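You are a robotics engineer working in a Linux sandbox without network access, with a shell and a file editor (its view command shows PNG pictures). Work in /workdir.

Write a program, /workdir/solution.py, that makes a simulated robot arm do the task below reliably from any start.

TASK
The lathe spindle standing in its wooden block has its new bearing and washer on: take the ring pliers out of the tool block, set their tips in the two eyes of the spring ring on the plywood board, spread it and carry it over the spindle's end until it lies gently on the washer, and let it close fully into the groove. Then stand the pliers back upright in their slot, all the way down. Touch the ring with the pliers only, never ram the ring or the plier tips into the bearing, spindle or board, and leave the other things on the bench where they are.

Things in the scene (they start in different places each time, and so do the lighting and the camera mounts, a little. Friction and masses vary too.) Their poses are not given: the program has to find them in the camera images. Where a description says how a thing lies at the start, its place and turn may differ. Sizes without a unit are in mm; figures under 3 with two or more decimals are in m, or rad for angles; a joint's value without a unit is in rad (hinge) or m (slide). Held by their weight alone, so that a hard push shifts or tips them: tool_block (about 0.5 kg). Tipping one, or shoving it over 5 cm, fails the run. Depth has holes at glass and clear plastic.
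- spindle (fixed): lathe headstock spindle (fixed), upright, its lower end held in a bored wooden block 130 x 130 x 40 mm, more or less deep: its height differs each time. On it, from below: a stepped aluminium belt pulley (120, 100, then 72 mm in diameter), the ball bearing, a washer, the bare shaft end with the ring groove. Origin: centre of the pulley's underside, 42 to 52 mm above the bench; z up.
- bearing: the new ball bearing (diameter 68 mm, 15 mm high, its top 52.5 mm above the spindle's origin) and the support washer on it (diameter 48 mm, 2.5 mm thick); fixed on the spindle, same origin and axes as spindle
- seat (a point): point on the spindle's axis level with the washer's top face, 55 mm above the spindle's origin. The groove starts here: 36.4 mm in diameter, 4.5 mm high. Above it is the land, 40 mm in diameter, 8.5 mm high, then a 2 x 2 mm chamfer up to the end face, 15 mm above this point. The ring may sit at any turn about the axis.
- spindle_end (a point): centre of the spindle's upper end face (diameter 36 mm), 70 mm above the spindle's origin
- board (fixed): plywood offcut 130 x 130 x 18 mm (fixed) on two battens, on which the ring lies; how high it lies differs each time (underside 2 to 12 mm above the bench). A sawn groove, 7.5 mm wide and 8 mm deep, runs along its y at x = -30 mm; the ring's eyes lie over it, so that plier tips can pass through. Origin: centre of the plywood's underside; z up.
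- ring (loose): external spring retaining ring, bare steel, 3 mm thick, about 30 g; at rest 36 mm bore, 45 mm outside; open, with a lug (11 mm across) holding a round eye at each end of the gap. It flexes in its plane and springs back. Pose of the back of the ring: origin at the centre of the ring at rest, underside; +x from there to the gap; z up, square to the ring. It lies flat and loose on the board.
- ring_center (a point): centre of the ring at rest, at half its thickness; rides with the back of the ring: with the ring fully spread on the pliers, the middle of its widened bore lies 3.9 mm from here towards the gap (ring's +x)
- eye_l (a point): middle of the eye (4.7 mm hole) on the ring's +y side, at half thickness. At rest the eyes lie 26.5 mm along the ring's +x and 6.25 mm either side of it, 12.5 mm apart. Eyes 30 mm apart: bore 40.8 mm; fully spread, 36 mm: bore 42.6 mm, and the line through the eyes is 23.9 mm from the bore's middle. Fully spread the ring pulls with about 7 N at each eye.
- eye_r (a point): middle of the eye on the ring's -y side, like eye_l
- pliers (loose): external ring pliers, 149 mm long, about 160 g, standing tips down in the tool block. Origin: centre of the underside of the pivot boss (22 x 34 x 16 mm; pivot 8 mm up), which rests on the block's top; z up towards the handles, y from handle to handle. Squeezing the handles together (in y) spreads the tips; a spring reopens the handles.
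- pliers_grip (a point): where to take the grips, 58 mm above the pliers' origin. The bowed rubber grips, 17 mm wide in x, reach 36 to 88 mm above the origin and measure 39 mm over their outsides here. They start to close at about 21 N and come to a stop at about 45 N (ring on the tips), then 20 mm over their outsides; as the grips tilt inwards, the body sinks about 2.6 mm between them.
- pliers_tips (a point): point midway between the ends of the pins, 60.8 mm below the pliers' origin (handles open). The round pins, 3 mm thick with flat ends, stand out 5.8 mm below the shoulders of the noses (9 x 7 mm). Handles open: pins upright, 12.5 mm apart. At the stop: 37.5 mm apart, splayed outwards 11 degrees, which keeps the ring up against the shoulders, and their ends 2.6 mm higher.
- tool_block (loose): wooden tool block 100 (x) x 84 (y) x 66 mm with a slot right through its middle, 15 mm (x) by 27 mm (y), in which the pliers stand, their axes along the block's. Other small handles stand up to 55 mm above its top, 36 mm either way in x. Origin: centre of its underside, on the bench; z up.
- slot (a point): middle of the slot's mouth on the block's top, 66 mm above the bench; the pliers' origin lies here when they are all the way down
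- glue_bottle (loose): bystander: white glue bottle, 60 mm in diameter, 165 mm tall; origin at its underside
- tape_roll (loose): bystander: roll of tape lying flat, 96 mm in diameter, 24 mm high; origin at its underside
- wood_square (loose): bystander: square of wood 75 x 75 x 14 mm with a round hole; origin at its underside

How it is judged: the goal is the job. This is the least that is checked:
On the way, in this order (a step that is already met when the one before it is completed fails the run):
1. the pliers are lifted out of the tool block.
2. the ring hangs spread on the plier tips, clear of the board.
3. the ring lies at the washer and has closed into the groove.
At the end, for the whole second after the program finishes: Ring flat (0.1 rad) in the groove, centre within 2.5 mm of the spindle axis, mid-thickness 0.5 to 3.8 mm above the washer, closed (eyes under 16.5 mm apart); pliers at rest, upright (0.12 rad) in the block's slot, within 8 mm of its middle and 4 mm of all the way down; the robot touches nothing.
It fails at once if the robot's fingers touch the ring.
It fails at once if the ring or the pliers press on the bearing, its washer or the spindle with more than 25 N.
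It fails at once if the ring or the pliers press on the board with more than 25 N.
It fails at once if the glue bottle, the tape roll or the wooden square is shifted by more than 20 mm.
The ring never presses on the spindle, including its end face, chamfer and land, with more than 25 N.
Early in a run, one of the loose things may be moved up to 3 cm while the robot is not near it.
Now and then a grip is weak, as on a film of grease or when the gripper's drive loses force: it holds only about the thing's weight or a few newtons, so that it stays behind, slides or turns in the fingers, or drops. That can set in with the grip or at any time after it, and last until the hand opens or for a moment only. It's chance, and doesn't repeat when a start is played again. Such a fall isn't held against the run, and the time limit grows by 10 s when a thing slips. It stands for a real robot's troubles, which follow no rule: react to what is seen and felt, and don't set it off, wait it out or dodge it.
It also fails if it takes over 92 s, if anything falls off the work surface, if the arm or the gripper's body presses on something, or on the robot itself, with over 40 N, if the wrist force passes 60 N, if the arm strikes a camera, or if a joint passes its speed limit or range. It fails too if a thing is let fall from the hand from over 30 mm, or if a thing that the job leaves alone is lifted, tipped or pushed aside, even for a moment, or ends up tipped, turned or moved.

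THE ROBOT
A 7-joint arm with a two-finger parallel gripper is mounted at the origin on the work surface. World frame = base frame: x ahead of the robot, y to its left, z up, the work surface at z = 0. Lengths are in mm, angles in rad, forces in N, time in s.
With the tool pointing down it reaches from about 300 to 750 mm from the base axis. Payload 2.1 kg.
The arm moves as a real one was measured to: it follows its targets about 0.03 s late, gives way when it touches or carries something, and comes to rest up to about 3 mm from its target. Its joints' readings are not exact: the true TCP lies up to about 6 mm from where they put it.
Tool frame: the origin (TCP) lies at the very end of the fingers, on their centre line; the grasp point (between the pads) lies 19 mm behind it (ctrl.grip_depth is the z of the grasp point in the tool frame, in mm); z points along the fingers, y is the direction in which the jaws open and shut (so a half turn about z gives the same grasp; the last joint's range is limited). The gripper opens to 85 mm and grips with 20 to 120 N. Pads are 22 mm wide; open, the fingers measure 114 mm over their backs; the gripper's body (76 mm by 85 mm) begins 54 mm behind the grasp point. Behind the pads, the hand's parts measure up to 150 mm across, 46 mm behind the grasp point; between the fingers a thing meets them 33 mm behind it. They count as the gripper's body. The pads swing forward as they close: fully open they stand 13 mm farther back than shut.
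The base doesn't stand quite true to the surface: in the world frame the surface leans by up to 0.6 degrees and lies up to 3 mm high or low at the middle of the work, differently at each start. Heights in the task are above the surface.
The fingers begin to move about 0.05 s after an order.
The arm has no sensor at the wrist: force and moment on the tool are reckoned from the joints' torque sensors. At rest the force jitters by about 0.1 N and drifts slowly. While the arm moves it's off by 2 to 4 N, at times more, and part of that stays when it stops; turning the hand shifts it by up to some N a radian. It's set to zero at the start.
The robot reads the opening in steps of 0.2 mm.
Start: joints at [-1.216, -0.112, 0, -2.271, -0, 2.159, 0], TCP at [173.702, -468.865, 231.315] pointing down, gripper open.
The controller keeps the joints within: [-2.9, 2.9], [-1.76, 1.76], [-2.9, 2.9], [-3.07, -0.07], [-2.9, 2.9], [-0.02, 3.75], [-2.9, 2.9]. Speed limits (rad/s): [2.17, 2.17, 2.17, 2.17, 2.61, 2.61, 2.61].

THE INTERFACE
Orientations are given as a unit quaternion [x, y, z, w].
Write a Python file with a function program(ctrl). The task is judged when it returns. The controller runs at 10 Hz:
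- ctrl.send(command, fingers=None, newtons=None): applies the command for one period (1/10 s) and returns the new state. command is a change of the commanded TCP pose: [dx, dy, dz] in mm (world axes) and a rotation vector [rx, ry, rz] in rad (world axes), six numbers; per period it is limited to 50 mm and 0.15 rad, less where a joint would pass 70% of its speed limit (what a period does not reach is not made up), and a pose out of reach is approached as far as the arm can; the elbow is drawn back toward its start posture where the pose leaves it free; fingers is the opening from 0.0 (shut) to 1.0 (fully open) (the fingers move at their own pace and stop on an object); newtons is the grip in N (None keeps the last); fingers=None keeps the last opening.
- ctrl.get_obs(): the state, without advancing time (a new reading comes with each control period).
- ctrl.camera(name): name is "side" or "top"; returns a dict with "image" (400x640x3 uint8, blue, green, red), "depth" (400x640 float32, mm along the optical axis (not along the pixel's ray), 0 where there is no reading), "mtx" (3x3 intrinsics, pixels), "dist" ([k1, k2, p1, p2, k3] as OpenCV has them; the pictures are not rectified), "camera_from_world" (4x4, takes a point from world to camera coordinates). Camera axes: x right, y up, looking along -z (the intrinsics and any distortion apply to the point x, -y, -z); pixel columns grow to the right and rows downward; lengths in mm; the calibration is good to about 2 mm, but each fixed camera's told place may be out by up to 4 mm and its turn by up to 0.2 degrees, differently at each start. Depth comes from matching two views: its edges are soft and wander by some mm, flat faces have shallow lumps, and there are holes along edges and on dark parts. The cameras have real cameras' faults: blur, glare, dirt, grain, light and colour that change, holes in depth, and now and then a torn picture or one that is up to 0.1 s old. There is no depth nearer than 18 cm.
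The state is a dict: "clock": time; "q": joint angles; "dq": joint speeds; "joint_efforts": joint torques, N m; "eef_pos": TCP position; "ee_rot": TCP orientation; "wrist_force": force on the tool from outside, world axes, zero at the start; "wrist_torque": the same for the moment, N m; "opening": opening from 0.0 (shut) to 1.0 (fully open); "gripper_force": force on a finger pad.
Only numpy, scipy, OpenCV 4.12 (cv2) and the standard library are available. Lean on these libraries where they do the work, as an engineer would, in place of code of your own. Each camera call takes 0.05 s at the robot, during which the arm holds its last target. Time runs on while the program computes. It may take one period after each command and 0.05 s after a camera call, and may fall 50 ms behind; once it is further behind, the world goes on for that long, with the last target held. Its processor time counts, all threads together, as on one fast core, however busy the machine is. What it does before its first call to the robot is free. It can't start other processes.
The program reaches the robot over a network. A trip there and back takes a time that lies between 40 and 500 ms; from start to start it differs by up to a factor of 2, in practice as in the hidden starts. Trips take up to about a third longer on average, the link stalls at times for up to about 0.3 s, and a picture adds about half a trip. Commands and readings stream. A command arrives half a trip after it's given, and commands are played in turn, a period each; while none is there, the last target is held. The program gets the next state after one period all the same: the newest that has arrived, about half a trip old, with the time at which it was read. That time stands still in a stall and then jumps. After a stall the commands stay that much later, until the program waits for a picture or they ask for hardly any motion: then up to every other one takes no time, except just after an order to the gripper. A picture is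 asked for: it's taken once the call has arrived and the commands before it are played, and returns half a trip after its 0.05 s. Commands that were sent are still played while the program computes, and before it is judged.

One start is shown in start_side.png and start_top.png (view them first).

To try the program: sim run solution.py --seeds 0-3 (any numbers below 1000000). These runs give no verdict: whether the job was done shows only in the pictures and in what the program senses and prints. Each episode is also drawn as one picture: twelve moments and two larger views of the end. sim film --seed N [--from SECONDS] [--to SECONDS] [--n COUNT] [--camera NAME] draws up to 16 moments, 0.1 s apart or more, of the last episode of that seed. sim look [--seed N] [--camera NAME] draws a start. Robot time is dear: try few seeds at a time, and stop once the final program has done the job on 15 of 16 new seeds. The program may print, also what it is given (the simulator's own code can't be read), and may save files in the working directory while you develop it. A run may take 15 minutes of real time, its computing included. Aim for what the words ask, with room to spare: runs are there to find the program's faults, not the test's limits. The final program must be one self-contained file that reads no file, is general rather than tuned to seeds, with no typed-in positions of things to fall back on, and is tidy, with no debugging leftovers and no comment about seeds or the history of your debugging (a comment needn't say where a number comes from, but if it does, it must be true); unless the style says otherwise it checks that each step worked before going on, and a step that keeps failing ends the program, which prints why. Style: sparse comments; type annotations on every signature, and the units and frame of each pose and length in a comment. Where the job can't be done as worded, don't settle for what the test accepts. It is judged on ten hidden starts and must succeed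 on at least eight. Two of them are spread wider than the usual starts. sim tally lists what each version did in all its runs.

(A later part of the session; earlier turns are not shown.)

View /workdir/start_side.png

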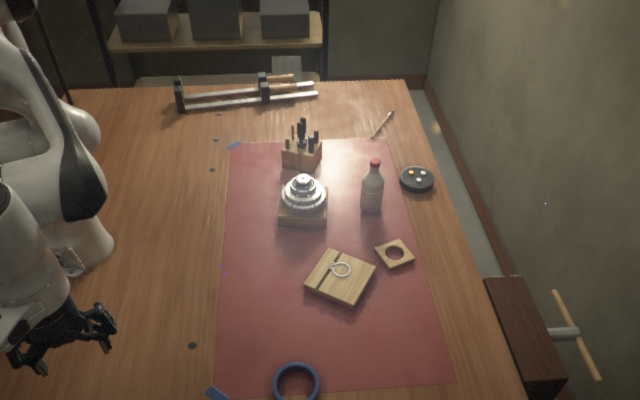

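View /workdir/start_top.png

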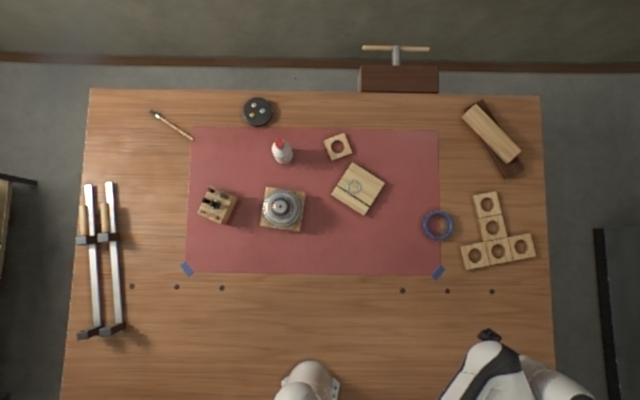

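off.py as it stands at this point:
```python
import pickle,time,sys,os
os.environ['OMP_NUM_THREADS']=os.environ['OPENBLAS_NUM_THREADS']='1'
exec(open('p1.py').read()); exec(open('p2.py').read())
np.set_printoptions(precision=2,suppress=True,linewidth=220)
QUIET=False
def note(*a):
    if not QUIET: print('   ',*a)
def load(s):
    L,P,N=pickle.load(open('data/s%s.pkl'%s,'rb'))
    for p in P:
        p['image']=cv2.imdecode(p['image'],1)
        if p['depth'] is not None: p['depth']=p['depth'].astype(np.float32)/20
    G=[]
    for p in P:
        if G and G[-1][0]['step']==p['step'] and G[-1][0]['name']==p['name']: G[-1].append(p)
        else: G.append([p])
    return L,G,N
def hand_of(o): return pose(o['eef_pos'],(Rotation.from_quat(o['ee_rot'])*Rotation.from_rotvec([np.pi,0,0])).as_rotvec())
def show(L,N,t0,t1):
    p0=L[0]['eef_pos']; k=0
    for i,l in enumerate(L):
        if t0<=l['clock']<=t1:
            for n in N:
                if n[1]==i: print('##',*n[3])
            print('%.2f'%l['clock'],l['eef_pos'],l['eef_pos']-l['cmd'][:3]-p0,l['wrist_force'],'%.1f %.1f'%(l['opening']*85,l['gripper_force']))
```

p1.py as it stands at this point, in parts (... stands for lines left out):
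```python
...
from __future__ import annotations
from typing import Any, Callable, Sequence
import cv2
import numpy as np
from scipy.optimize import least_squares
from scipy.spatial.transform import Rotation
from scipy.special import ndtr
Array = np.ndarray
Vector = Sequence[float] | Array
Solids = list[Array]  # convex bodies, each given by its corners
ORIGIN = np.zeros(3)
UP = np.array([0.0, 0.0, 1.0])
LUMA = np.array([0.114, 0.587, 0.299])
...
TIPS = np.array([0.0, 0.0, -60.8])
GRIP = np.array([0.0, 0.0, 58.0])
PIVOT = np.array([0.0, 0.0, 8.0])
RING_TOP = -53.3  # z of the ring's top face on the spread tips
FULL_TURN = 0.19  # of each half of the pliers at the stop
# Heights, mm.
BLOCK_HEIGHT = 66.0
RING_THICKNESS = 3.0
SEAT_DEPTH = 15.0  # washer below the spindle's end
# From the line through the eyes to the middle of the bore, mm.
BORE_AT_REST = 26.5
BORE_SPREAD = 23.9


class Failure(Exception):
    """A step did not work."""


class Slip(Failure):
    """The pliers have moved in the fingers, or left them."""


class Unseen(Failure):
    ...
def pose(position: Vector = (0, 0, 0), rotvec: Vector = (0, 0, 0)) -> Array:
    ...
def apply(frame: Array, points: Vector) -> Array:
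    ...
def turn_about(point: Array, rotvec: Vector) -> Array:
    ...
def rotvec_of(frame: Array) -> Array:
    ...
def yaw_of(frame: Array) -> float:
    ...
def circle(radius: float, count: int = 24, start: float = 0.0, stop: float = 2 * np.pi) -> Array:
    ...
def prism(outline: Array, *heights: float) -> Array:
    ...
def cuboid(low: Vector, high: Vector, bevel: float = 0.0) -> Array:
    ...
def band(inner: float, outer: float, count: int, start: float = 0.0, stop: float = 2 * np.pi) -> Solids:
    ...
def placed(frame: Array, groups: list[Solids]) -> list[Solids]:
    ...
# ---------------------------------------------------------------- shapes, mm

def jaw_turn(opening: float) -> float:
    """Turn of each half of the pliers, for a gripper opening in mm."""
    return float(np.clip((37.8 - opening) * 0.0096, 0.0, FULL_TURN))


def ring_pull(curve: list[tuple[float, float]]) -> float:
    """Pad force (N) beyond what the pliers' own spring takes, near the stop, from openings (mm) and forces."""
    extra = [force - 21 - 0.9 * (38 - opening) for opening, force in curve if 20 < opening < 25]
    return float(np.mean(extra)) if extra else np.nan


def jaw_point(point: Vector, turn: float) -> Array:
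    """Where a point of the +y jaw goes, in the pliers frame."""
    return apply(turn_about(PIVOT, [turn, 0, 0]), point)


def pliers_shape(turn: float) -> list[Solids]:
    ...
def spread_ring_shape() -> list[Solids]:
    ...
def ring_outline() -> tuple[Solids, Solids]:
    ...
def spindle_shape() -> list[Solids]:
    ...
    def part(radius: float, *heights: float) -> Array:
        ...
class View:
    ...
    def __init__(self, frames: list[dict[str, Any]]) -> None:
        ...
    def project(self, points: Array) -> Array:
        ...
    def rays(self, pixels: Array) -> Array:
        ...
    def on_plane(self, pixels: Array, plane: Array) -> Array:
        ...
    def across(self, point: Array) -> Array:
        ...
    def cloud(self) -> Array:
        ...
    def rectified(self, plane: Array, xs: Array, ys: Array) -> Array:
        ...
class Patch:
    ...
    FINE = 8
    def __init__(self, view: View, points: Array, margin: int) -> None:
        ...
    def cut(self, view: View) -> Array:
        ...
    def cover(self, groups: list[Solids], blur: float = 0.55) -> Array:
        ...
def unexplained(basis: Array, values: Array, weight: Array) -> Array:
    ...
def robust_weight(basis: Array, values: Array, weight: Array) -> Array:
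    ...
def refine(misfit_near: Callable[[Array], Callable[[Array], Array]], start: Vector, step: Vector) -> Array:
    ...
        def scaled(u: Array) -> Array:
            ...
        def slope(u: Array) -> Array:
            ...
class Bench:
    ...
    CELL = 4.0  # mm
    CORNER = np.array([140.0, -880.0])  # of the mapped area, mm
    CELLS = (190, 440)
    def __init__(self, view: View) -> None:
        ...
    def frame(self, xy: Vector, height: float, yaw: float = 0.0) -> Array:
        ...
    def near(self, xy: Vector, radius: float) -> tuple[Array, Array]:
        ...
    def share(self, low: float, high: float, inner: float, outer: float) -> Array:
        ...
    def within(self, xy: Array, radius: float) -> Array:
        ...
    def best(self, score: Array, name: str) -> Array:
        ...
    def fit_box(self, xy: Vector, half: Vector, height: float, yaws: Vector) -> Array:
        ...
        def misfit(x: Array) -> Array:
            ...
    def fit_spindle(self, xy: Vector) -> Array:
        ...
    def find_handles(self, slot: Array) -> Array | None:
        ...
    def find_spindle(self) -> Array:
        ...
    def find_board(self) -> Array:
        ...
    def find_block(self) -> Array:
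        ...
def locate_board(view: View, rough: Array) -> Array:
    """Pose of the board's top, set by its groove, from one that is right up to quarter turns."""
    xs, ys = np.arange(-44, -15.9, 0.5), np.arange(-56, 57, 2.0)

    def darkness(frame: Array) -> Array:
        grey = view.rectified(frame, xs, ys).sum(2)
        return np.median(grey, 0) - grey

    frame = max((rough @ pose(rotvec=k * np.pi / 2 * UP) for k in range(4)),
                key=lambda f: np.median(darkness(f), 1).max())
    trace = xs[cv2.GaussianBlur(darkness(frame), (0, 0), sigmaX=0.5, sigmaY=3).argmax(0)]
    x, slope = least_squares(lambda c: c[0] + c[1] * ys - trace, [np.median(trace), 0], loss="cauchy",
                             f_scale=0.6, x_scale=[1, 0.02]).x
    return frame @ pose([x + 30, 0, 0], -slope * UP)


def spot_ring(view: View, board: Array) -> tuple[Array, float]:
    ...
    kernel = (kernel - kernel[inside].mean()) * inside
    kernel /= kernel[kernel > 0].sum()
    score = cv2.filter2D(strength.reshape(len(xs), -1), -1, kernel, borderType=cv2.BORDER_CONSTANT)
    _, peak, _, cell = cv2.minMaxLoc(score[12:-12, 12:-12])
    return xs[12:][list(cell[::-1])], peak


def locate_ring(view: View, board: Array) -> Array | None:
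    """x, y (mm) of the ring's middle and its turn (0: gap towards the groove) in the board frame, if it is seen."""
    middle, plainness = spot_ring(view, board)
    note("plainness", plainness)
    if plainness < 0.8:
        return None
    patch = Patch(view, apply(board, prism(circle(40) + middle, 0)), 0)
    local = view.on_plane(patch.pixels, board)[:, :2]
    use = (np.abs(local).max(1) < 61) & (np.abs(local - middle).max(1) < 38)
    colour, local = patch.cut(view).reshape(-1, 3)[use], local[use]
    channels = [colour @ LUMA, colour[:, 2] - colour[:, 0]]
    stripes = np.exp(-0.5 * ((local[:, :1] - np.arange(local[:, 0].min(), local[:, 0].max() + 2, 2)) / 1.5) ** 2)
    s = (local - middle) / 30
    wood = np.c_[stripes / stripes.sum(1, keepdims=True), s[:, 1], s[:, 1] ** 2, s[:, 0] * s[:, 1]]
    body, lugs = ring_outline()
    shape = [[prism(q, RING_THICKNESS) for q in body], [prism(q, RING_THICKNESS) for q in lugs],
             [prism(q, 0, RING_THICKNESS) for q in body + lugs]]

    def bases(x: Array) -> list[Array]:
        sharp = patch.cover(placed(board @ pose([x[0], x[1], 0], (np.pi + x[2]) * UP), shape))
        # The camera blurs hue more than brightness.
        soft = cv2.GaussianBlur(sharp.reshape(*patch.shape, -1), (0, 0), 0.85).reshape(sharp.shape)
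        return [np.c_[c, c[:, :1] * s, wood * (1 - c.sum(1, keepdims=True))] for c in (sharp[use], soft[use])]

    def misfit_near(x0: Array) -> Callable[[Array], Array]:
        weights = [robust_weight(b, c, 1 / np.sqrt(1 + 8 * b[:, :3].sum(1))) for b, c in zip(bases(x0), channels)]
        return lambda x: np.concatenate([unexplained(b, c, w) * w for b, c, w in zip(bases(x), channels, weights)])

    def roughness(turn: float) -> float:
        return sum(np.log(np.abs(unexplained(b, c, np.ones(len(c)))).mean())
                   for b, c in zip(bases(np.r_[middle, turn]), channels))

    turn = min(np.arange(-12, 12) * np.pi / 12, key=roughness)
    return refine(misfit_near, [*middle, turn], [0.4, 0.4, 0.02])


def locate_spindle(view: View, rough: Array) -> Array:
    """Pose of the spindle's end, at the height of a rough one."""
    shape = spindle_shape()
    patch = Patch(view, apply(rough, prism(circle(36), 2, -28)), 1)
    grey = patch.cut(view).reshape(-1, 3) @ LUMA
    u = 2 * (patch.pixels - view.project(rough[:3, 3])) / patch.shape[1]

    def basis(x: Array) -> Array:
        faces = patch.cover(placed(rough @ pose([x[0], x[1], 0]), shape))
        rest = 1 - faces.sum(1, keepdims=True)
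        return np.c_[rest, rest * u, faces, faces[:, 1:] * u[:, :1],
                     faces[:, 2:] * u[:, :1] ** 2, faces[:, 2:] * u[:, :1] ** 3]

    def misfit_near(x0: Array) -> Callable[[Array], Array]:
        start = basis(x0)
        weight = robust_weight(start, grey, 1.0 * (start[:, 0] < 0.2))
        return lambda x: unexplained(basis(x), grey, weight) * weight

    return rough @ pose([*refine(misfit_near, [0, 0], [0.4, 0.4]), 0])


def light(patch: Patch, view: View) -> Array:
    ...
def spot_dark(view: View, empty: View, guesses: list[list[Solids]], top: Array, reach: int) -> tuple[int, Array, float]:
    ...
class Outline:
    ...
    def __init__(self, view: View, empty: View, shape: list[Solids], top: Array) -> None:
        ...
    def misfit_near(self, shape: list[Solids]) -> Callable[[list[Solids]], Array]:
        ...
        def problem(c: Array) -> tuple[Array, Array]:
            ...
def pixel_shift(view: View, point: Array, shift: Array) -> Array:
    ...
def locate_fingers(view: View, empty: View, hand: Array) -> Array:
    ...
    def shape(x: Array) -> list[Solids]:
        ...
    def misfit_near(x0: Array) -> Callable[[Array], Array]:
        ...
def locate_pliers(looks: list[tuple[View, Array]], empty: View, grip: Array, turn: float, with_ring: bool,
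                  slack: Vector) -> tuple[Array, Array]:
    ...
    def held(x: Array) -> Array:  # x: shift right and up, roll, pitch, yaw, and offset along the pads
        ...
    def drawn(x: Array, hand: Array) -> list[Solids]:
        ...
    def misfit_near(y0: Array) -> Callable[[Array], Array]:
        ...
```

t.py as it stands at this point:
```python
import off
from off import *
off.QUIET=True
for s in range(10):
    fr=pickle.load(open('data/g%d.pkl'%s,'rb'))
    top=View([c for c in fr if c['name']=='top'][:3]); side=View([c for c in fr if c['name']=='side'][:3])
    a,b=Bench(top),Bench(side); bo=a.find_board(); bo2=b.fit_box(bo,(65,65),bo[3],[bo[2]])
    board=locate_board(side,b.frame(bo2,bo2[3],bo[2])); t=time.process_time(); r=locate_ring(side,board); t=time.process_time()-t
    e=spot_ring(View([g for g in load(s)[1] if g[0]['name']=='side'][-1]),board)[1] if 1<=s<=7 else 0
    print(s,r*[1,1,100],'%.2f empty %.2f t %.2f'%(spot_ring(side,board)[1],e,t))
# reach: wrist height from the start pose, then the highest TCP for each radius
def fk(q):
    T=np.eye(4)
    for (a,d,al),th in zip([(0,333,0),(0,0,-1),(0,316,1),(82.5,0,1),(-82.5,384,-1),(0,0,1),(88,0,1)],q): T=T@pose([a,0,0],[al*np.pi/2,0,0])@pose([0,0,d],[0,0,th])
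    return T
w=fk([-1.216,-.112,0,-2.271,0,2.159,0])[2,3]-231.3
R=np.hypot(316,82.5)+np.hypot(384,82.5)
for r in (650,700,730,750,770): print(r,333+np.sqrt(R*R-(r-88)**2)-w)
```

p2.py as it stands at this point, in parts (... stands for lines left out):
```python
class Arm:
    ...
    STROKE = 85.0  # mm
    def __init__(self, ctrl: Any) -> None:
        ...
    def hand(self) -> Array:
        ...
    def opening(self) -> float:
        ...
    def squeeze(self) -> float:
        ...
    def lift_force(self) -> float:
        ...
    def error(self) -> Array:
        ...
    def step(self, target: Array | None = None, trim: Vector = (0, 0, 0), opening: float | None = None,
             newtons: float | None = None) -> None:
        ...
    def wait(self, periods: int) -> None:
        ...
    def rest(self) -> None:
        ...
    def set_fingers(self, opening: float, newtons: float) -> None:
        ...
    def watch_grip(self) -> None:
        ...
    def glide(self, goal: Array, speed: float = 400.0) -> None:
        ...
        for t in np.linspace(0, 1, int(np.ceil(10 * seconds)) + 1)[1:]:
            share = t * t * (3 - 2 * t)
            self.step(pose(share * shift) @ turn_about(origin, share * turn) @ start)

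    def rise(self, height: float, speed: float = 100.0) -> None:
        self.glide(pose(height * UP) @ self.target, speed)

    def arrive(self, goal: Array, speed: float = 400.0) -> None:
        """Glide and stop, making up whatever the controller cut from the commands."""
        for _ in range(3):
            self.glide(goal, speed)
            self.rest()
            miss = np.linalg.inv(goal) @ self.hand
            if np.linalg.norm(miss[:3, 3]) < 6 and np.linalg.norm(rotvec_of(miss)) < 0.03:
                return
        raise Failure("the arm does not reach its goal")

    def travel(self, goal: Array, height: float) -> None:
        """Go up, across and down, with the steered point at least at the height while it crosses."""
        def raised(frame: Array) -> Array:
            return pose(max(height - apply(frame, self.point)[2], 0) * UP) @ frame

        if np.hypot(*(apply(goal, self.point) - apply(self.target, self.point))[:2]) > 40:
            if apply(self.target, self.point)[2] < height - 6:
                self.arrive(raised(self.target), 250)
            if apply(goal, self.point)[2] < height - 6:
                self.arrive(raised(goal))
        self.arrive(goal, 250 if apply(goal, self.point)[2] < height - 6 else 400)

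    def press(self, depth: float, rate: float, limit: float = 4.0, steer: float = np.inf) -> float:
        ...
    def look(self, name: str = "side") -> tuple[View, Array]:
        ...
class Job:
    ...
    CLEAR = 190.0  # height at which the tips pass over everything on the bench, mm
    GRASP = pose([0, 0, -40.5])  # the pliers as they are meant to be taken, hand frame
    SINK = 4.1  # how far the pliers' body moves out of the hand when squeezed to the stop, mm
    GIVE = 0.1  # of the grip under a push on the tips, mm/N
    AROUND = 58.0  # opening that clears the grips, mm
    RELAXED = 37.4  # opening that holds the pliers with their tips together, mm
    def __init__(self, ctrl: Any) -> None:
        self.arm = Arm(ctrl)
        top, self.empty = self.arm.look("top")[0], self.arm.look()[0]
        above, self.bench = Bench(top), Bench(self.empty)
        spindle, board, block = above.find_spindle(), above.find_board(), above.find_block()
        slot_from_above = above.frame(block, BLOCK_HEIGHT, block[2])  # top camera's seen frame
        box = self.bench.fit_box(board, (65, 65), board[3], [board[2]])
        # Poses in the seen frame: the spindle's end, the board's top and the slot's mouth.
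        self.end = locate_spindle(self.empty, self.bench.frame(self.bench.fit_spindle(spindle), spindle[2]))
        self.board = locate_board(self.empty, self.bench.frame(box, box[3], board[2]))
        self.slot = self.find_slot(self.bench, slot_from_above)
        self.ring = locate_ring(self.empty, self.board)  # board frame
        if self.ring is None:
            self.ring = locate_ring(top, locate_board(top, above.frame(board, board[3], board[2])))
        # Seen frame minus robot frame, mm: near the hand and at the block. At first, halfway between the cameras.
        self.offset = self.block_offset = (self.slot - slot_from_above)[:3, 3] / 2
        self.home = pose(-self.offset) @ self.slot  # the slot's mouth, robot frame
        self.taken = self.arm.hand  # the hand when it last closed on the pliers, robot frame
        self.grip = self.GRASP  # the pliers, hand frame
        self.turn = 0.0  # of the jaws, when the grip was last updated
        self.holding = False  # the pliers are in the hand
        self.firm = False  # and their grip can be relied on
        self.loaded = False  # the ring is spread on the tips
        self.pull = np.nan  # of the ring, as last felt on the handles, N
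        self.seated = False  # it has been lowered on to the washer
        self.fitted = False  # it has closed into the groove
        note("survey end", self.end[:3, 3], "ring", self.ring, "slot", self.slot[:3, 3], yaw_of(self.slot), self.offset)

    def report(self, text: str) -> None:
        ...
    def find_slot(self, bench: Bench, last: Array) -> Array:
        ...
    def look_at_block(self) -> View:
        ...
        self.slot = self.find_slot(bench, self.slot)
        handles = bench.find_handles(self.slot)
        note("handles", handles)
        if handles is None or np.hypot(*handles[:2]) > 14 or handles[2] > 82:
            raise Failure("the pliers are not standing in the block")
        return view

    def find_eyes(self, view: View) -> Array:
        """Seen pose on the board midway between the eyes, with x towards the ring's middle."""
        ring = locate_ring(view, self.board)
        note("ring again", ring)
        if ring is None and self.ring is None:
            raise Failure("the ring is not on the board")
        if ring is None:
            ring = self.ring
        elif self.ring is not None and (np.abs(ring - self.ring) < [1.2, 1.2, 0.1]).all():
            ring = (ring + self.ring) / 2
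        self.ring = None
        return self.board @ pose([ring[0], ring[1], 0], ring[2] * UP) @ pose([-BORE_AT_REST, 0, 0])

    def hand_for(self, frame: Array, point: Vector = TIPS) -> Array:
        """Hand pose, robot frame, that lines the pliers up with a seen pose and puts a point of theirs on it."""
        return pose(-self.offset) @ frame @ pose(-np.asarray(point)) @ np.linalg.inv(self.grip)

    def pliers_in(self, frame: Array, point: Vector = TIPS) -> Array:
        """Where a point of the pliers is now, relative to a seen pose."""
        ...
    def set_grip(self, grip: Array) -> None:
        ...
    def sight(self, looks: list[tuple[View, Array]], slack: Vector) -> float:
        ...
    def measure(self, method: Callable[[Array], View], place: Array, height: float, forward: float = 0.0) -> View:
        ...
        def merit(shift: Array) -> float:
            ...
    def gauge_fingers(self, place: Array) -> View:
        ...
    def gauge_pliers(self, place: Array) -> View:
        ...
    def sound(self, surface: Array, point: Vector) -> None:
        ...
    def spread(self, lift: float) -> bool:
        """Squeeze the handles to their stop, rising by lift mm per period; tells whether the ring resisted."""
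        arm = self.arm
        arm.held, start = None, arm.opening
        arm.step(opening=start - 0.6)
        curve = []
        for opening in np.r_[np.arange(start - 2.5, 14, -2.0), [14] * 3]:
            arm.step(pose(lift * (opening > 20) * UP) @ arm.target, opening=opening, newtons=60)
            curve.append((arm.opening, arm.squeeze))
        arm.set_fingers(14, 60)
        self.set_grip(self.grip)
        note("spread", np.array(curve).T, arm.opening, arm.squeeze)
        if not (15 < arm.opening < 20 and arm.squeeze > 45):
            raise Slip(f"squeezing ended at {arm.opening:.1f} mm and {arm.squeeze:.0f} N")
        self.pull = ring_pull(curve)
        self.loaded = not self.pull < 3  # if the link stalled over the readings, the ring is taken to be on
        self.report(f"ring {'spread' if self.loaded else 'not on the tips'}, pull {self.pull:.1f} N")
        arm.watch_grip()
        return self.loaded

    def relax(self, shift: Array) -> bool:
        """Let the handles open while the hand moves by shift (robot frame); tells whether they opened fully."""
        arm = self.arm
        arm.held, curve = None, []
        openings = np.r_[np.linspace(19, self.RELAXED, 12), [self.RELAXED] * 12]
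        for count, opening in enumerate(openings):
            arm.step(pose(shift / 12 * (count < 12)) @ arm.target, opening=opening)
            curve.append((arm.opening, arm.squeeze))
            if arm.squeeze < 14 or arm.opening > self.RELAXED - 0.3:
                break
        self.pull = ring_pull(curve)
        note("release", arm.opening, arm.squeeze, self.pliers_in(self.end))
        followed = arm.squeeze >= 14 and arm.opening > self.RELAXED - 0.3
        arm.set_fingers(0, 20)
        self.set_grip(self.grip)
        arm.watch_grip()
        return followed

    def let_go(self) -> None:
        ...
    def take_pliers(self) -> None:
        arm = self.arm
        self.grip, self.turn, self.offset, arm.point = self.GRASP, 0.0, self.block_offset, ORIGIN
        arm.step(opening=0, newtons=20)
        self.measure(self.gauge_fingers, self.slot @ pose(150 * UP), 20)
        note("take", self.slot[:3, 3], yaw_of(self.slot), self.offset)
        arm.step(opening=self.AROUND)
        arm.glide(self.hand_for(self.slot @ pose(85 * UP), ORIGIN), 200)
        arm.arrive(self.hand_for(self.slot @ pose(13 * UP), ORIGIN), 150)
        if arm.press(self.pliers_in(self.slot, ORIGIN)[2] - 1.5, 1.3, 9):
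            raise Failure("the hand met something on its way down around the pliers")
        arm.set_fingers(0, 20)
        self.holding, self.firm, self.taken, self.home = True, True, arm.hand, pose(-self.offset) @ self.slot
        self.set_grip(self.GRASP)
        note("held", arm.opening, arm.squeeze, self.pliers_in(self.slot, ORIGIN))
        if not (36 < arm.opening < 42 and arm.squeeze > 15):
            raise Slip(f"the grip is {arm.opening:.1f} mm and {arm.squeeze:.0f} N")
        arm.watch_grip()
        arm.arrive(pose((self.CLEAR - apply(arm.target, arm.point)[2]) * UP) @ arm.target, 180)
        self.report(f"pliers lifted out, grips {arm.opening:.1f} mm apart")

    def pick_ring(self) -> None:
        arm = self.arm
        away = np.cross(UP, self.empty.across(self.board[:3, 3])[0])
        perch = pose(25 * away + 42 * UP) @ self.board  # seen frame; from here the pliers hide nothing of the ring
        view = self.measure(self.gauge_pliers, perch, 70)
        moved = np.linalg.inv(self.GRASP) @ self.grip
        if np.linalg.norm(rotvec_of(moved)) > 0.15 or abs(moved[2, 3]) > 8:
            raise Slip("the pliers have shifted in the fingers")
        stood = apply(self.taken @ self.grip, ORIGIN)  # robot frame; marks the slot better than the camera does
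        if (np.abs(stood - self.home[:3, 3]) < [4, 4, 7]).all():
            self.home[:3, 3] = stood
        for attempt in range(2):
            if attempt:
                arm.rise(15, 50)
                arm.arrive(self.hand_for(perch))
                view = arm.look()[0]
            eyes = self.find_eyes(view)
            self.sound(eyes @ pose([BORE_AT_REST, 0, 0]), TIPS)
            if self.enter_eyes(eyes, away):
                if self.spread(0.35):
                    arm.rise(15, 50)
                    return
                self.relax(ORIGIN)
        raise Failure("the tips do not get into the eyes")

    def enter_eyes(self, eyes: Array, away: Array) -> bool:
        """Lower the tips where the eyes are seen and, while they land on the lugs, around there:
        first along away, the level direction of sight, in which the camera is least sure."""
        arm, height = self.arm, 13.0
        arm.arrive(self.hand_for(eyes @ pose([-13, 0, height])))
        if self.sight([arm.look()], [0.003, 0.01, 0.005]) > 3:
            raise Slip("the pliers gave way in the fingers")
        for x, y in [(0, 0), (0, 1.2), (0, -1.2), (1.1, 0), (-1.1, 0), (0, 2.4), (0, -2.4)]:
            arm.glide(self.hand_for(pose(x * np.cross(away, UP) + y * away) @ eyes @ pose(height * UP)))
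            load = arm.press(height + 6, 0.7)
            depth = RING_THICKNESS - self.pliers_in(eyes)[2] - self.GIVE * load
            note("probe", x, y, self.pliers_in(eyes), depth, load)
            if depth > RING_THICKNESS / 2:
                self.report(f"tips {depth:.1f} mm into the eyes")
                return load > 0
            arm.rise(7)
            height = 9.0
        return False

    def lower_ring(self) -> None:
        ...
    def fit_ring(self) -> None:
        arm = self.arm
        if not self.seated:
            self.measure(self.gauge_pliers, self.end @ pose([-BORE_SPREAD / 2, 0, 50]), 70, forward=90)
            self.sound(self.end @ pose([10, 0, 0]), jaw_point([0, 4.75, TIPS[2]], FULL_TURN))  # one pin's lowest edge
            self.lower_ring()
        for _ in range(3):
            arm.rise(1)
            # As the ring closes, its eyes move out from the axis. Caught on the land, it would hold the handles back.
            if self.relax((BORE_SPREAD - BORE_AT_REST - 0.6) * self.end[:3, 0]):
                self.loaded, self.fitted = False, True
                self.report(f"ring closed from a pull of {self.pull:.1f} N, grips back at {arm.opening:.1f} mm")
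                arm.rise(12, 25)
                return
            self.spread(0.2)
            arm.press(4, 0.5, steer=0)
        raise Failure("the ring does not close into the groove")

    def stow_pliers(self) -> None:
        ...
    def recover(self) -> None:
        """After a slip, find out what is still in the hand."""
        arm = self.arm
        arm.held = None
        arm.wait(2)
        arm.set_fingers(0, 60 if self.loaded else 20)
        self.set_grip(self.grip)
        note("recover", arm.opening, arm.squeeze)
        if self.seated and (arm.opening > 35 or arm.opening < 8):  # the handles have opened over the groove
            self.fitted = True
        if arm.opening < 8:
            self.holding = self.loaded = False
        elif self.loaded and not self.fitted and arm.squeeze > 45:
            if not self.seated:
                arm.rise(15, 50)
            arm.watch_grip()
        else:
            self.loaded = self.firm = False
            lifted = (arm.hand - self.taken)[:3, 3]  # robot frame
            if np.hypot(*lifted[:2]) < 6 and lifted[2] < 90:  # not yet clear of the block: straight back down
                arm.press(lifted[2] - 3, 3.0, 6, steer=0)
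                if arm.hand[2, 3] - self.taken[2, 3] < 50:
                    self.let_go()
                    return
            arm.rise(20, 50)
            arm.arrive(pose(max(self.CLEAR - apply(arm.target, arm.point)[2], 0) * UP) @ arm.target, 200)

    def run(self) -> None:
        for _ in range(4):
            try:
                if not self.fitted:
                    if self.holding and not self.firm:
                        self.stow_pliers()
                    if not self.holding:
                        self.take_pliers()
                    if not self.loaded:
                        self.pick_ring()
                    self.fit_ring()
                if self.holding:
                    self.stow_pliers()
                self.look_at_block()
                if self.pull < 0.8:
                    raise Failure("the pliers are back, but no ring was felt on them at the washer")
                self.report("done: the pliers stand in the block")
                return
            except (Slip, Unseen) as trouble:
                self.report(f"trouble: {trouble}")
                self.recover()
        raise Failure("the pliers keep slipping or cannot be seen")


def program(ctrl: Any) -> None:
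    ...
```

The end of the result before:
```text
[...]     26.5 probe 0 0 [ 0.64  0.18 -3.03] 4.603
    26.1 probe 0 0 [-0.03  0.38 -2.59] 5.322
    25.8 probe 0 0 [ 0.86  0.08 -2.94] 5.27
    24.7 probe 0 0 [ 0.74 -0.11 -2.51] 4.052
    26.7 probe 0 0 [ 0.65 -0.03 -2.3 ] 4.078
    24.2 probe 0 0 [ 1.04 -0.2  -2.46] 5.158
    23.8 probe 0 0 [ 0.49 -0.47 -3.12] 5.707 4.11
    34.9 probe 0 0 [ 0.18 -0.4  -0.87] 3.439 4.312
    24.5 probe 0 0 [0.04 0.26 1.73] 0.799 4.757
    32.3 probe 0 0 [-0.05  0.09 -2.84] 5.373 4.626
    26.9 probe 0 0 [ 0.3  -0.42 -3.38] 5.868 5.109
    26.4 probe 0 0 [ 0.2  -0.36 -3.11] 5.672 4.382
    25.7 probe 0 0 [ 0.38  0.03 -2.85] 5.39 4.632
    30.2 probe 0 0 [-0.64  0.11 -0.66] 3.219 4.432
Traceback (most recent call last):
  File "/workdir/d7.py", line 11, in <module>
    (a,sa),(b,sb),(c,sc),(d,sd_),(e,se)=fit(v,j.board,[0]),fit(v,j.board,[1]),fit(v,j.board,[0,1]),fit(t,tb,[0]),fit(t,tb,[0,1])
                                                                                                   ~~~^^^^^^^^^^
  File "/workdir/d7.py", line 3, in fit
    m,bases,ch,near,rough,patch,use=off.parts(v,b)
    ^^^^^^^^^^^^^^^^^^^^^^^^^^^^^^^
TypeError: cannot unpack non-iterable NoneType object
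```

```bash
cd /workdir && cat > d8.py <<'EOF'
from off import *
import off
src=open('p1.py').read(); i=src.index('def locate_ring'); f=src[i:src.index('def locate_spindle')]
f=f.replace('def locate_ring','def parts').replace('plainness < 0.8','plainness < 0').replace("    turn = min(np.arange","    return middle,bases,channels,plainness\n    turn = min(np.arange")
exec(f,off.__dict__); off.QUIET=True
g=pickle.load(open('data/g0.pkl','rb')); print(type(g), g.keys() if isinstance(g,dict) else [type(x) for x in g])
EOF
python3 d8.py; cat grab.py
```

```text
<class 'list'> [<class 'dict'>, <class 'dict'>, <class 'dict'>, <class 'dict'>, <class 'dict'>, <class 'dict'>, <class 'dict'>, <class 'dict'>, <class 'dict'>, <class 'dict'>, <class 'dict'>, <class 'dict'>]
import numpy as np, pickle, time, os
def program(ctrl):
    fr=[]
    for i in range(5):
        for n in ('top','side'):
            c=ctrl.camera(n); c['name']=n; c['t']=ctrl.get_obs()['clock']; fr.append(c)
    print([round(c['t'],2) for c in fr])
    k='%d'%(abs(fr[0]['camera_from_world'][0,3])*1000)
    pickle.dump(fr,open('data/g_%s.pkl'%k,'wb'))
    print(k)
```

```bash
cd /workdir && sed -i '$d' d8.py && cat >> d8.py <<'EOF'
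def fit(v,b,which):
    m,bases,ch,pl=off.parts(v,b)
    def mn(x0):
        ws=[robust_weight(B,c,1/np.sqrt(1+8*B[:,:3].sum(1))) for B,c in zip(bases(x0),ch)]
        return lambda x: np.concatenate([unexplained(B,c,w)*w for i,(B,c,w) in enumerate(zip(bases(x),ch,ws)) if i in which])
    return refine(mn,[*m,0],[.4,.4,.02])
def starts():
    for s in range(10):
        fr=pickle.load(open('data/g%d.pkl'%s,'rb')); yield s,View([f for f in fr if f['name']=='side'][:5]),View([f for f in fr if f['name']=='top'][:5])
    for s in [10,11,12,103,200,202]:
        L,G,N=load(s); yield s,View(G[1]),View(G[0])
def boards(v,t):
    ab,be=Bench(t),Bench(v); b=ab.find_board(); box=be.fit_box(b,(65,65),b[3],[b[2]])
    return locate_board(v,be.frame(box,box[3],b[2])),locate_board(t,ab.frame(b,b[3],b[2]))
if __name__=='__main__':
  R=[]
  for s,v,t in starts():
    sb,tb=boards(v,t); r=[fit(v,sb,[0]),fit(v,sb,[1]),fit(v,sb,[0,1]),fit(t,tb,[0]),fit(t,tb,[1]),fit(t,tb,[0,1])]
    R.append(r); print(s,np.array(r)[:,2]*100,np.array(r)[:,0],'%.3f'%(yaw_of(sb)-yaw_of(tb)),'%.2f'%spot_ring(t,tb)[1])
  R=np.array(R); print(R[:,:,2].mean(0)*100); print(np.cov(R[:,:,2].T*100)); print(R[:,:,0].mean(0)); print(np.cov(R[:,:,0].T))
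EOF
python3 d8.py
```

```text
0 [-1.07  1.42  0.27  0.57  0.19 -0.4 ] [-4.18 -3.89 -4.15 -3.32 -3.86 -3.56] -0.009 1.22
1 [ 1.03  2.12  3.35  3.21 26.2  10.05] [-5.05 -3.7  -4.65 -5.15 -2.95 -4.88] 0.002 1.52
2 [-0.17  2.77 -0.19 -2.92 -0.96 -3.86] [-3.06 -3.44 -3.23 -1.92 -4.37 -2.42] -0.004 1.50
3 [-4.09  5.88 -1.12  2.78 -7.74  0.11] [-3.8  -4.18 -3.78 -2.43 -2.09 -2.41] 0.003 1.44
4 [-1.51  6.25  1.37 -7.72 -8.21 -5.91] [-2.53 -2.9  -2.63 -2.45 -2.14 -2.41] -0.004 1.43
5 [-5.63  1.87  0.32 -1.13 -2.59 -1.3 ] [-2.83 -2.32 -2.28 -3.35 -3.27 -3.31] 0.011 1.51
6 [-6.62 -5.3  -5.51 -9.33 -0.61 -6.52] [-1.68 -2.55 -2.55 -0.82 -1.85 -1.01] 0.005 1.43
7 [-8.22 -1.51 -7.61 -1.74  0.04 -1.29] [-3.64 -3.83 -3.72 -3.92 -3.98 -3.76] 0.000 1.71
8 [-3.42  1.99 -1.59 -6.91  1.37 -0.04] [-2.82 -3.02 -2.95 -1.89 -2.02 -2.01] 0.001 1.29
9 [  0.32   4.21   1.79 -12.96   0.    -0.63] [-4.13 -3.74 -3.99 39.42 39.   39.16] -0.001 0.60
10 [-2.94 -2.36 -2.58  6.67  4.56  3.31] [-4.03 -3.24 -3.61 -4.38 -3.47 -4.15] -0.008 1.71
11 [-2.22  4.69 -1.12 -0.64  7.77  1.54] [-3.96 -3.13 -3.56 -3.58 -3.47 -3.46] -0.006 0.54
12 [-3.61  6.52  1.69  0.    0.    0.  ] [-3.77 -3.64 -3.63 -3.   -3.   -3.  ] 0.013 1.25
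103 [-3.95 -4.43 -2.78 -1.46 13.1  13.07] [-4.41 -3.99 -4.23 -5.02 -4.89 -4.76] 0.005 1.47
200 [ 1.02  7.42  5.16 -0.73 25.06  0.63] [-3.09 -2.96 -3.01 -3.89 -5.85 -3.86] 0.000 1.52
202 [-1.4   9.85 -1.26 -1.09  0.32  2.96] [-4.06 -3.7  -3.85 -4.55 -3.9  -3.7 ] -0.007 1.57
[-2.65  2.59 -0.61 -2.09  3.66  0.73]
[[ 7.23  6.16  6.99  0.35 12.17  2.92]
 [ 6.16 18.53  8.67  0.48 -2.49 -3.32]
 [ 6.99  8.67  9.95  0.98 12.89  2.04]
 [ 0.35  0.48  0.98 24.84 15.86 12.33]
 [12.17 -2.49 12.89 15.86 99.39 32.93]
 [ 2.92 -3.32  2.04 12.33 32.93 25.46]]
[-3.56 -3.39 -3.49 -0.64 -0.76 -0.6 ]
[[  0.7    0.34   0.51  -0.81  -1.31  -0.91]
 [  0.34   0.29   0.31  -0.74  -0.88  -0.77]
 [  0.51   0.31   0.44  -0.91  -1.23  -0.97]
 [ -0.81  -0.74  -0.91 115.58 114.   114.45]
 [ -1.31  -0.88  -1.23 114.   113.59 113.07]
 [ -0.91  -0.77  -0.97 114.45 113.07 113.4 ]]
```

```bash
cd /workdir && python3 - <<'EOF'
def edit(fn,pairs):
    p=open(fn).read()
    for a,b in pairs:
        assert p.count(a)==1,(a,p.count(a))
        p=p.replace(a,b)
    open(fn,'w').write(p)
p=open('p1.py').read()
i=p.index('def ring_pull'); k=p.index('def jaw_point')
edit('p1.py',[
(p[i:k],''),
('''BORE_SPREAD = 23.9
''','''BORE_SPREAD = 23.9
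GROOVE_X = -30.0  # board frame, mm
# How far the ring's gap may be turned from facing the groove, rad.
AS_LAID, DISTURBED = 0.02, 0.3
'''),
("frame @ pose([x + 30, 0, 0], -slope * UP)","frame @ pose([x - GROOVE_X, 0, 0], -slope * UP)"),
("np.arange(-44, -15.9, 0.5)","GROOVE_X + np.arange(-14, 14.1, 0.5)"),
('''def locate_ring(view: View, board: Array) -> Array | None:
    """x, y (mm) of the ring's middle and its turn (0: gap towards the groove) in the board frame, if it is seen."""''',
'''def locate_ring(view: View, board: Array, slack: float) -> Array | None:
    """x, y (mm) of the ring's middle and its turn (0: gap towards the groove) in the board frame, if it is seen.
    The lugs can be hard to tell from the groove, so the turn is expected within about slack of 0."""'''),
('''        return lambda x: np.concatenate([unexplained(b, c, w) * w for b, c, w in zip(bases(x), channels, weights)])
''','''        return lambda x: np.concatenate([unexplained(b, c, w) * w for b, c, w in zip(bases(x), channels, weights)]
                                        + [3 * x[2:] / slack])
'''),
("np.arange(-12, 12) * np.pi / 12, key=roughness","np.linspace(-2.5, 2.5, 9) * slack, key=roughness"),
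])
p=open('p2.py').read()
def between(a,b): i=p.index(a); return p[i:p.index(b,i)]
edit('p2.py',[
("locate_ring(self.empty, self.board)","locate_ring(self.empty, self.board, AS_LAID)"),
("above.frame(board, board[3], board[2])))","above.frame(board, board[3], board[2])), AS_LAID)"),
("        self.pull = np.nan  # of the ring, as last felt on the handles, N\n",""),
(between("    def find_eyes","    def hand_for"),'''    def find_ring(self, slack: float) -> bool:
        """Rise, to get the pliers and their shadow out of the way; tells whether the ring lies on the board."""
        self.arm.rise(5, 12)
        self.arm.rise_to(self.CLEAR, 250)
        view = self.arm.look()[0]
        if self.loaded:  # grain and shadows can pass for a faint ring
            middle, plainness = spot_ring(view, self.board)
            note("board after lift", middle, plainness)
            if plainness < (0.85 if np.hypot(*(middle - self.ring[:2])) < 10 else 1.2):
                return False
        ring = locate_ring(view, self.board, slack)
        note("ring afresh", ring)
        self.ring = self.ring if ring is None else ring
        return ring is not None

    def confirm_ring(self, view: View) -> None:
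        """Check that the ring still lies where it was seen, and look again if not."""
        ring = locate_ring(view, self.board, AS_LAID)
        note("ring again", ring)
        if ring is not None and self.ring is not None and np.hypot(*(ring - self.ring)[:2]) < 1.5:
            self.ring = (ring + self.ring) / 2
        else:
            over_groove = ring is None or abs(ring[0] - BORE_AT_REST - GROOVE_X) < 2
            self.find_ring(AS_LAID if over_groove else DISTURBED)
        if self.ring is None:
            raise Failure("the ring is not on the board")

'''),
('''    def arrive(''','''    def rise_to(self, height: float, speed: float) -> None:
        self.arrive(pose(max(height - apply(self.target, self.point)[2], 0) * UP) @ self.target, speed)

    def arrive('''),
("self.arrive(raised(self.target), 250)","self.rise_to(height, 250)"),
('''        def raised(frame: Array) -> Array:
            return pose(max(height - apply(frame, self.point)[2], 0) * UP) @ frame

''','''        drop = height - apply(goal, self.point)[2]
'''),
('''            if apply(goal, self.point)[2] < height - 6:
                self.arrive(raised(goal))
        self.arrive(goal, 250 if apply(goal, self.point)[2] < height - 6 else 400)''','''            if drop > 6:
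                self.arrive(pose(drop * UP) @ goal)
        self.arrive(goal, 250 if drop > 6 else 400)'''),
("arm.arrive(pose((self.CLEAR - apply(arm.target, arm.point)[2]) * UP) @ arm.target, 180)","arm.rise_to(self.CLEAR, 180)"),
("arm.arrive(pose(max(self.CLEAR - apply(arm.target, arm.point)[2], 0) * UP) @ arm.target, 200)","arm.rise_to(self.CLEAR, 200)"),
(between("        self.pull = ring_pull(curve)\n        self.loaded","        arm.watch_grip()"),'''        # The pad force rises by about 1.1 N/mm with the pliers' spring alone, and 1.4 N/mm with the ring as well.
        curve = np.unique([point for point in curve if 20 < point[0] < 35], axis=0)
        self.loaded = len(curve) < 4 or -np.polyfit(*curve.T, 1)[0] > 1.22
        note("stiffness", -np.polyfit(*curve.T, 1)[0])
        self.report("ring spread" if self.loaded else "no ring felt on the tips")
'''),
("        arm.held, curve = None, []\n","        arm.held = None\n"),
("            curve.append((arm.opening, arm.squeeze))\n            if arm.squeeze < 14","            if arm.squeeze < 14"),
("        self.pull = ring_pull(curve)\n        note(\"release","        note(\"release"),
("        followed = arm.squeeze","        self.loaded = False\n        followed = arm.squeeze"),
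('''                self.loaded, self.fitted = False, True
                self.report(f"ring closed from a pull of {self.pull:.1f} N, grips back at {arm.opening:.1f} mm")''','''                self.fitted = True
                self.report(f"ring closed, grips back at {arm.opening:.1f} mm and {arm.squeeze:.0f} N")'''),
('''                if self.pull < 0.8:
                    raise Failure("the pliers are back, but no ring was felt on them at the washer")
''',''),
(between("        for attempt in range(2):","    def enter_eyes"),'''        self.confirm_ring(view)
        self.sound(self.board @ pose([*self.ring[:2], 0]), TIPS)
        for _ in range(3):
            eyes = self.board @ pose([*self.ring[:2], 0], self.ring[2] * UP) @ pose([-BORE_AT_REST, 0, 0])  # seen frame
            if self.enter_eyes(eyes, away) and not self.spread(0.35):
                self.relax(ORIGIN)
            low = pose(8 * UP) @ arm.target  # robot frame
            if not self.find_ring(DISTURBED) and self.loaded:
                self.report("ring lifted off the board")
                return
            self.report("the ring stayed on the board")
            if self.loaded:  # opened low, in case the picture misled
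                arm.arrive(low, 200)
                self.relax(ORIGIN)
                arm.rise(10)
        raise Failure("the ring does not come up with the tips")

'''),
('''        """Lower the tips where the eyes are seen and, while they land on the lugs, around there:
        first along away, the level direction of sight, in which the camera is least sure."""''',
'''        """Lower the tips on to a pose midway between the eyes and, while they land on the lugs, around there:
        first along away, the level direction of sight, in which the camera is least sure."""'''),
("arm.arrive(self.hand_for(eyes @ pose([-13, 0, height])))","arm.arrive(self.hand_for(eyes @ pose([-13, 0, height])), 250)"),
('''            if not self.seated:
                arm.rise(15, 50)
            arm.watch_grip()
''','''            if not self.seated and self.find_ring(DISTURBED):  # the ring has fallen back on to the board
                self.relax(ORIGIN)
            arm.watch_grip()
'''),
("                    if not self.loaded:\n","                    if not (self.loaded or self.seated):\n"),
])
EOF
python3 - <<'EOF'
import os,sys; os.chdir('/workdir'); sys.path.insert(0,'.')
from off import *
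import off; off.QUIET=True
for sd in [1,2,3,4,5,6,7,10,11,12,103,200,202]:
    L,G,N=load(sd)
    c=np.unique([p for p in [n for n in N if n[3][0]=='spread'][0][3][1].T if 20<p[0]<35],axis=0)
    side=[g for g in G if g[0]['name']=='side']; top=[g for g in G if g[0]['name']=='top']
    class A:
        def __init__(s,c): s.hand=np.eye(4); s.state={'clock':0}
        def look(s,n='side'): return View((side if n=='side' else top)[0]),None
    off.Arm=A; j=Job(None); ts=[n[0] for n in N if n[3][0]=='spread'][-1]
    e=lambda r: np.array([r[0]-26.5*np.cos(r[2]),r[1]-26.5*np.sin(r[2])])
    after=[spot_ring(View(g),j.board) for g in side if g[0]['obs']['clock']>ts]
    print(sd,'k %.2f'%-np.polyfit(*c.T,1)[0],j.ring,'eye diff at perch',e(locate_ring(View(side[3]),j.board,AS_LAID))-e(j.ring),'loose',e(locate_ring(j.empty,j.board,DISTURBED))-e(j.ring),[(int(np.hypot(*(m-j.ring[:2]))),round(p,2)) for m,p in after if p>.7])
EOF
```

```text
1 k 1.45 [ -4.79 -14.86   0.01] eye diff at perch [0.13 0.16] loose [ 0.16 -0.53] [(56, 0.71), (39, 0.78), (48, 0.71), (70, 0.9), (56, 0.72)]
2 k 1.43 [-3.17 -5.74  0.  ] eye diff at perch [0.02 0.3 ] loose [-0.   -0.09] [(58, 0.75)]
3 k 1.54 [-3.82  9.37 -0.  ] eye diff at perch [-0.05  0.04] loose [-0.09  1.54] [(61, 0.77), (45, 0.7)]
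4 k 1.37 [ -2.56 -18.88  -0.  ] eye diff at perch [ 0.16 -0.08] loose [0.02 0.04] []
5 k 1.43 [-2.25  8.55  0.  ] eye diff at perch [-0.05  0.16] loose [ 0.01 -0.2 ] []
6 k 1.47 [-2.45 -4.09 -0.02] eye diff at perch [-0.03 -0.04] loose [0.07 0.61] []
7 k 1.40 [-3.74  5.33 -0.01] eye diff at perch [ 0.02 -0.18] loose [0.08 0.9 ] [(35, 0.71), (35, 0.75), (36, 0.72)]
10 k 1.64 [ -3.59 -19.36  -0.01] eye diff at perch [-0.06  0.04] loose [-0.02  0.33] [(40, 0.71)]
11 k 1.41 [-3.65 18.29 -0.  ] eye diff at perch [0.15 0.25] loose [ 0.04 -0.01] [(65, 0.97), (67, 1.0), (68, 0.86), (67, 0.77)]
12 k 1.55 [ -3.64 -12.91   0.  ] eye diff at perch [ 0.24 -0.27] loose [-0.01 -0.15] []
103 k 1.55 [-4.24 19.88 -0.01] eye diff at perch [-0.02 -0.12] loose [0.05 0.39] []
200 k 1.11 [-3.04 -1.89  0.01] eye diff at perch [0.35 0.38] loose [ 0.01 -0.92] [(5, 1.73)]
202 k 1.12 [-3.85 19.85 -0.  ] eye diff at perch [ 0.07 -0.06] loose [-0.01  0.22] [(1, 1.5)]
```

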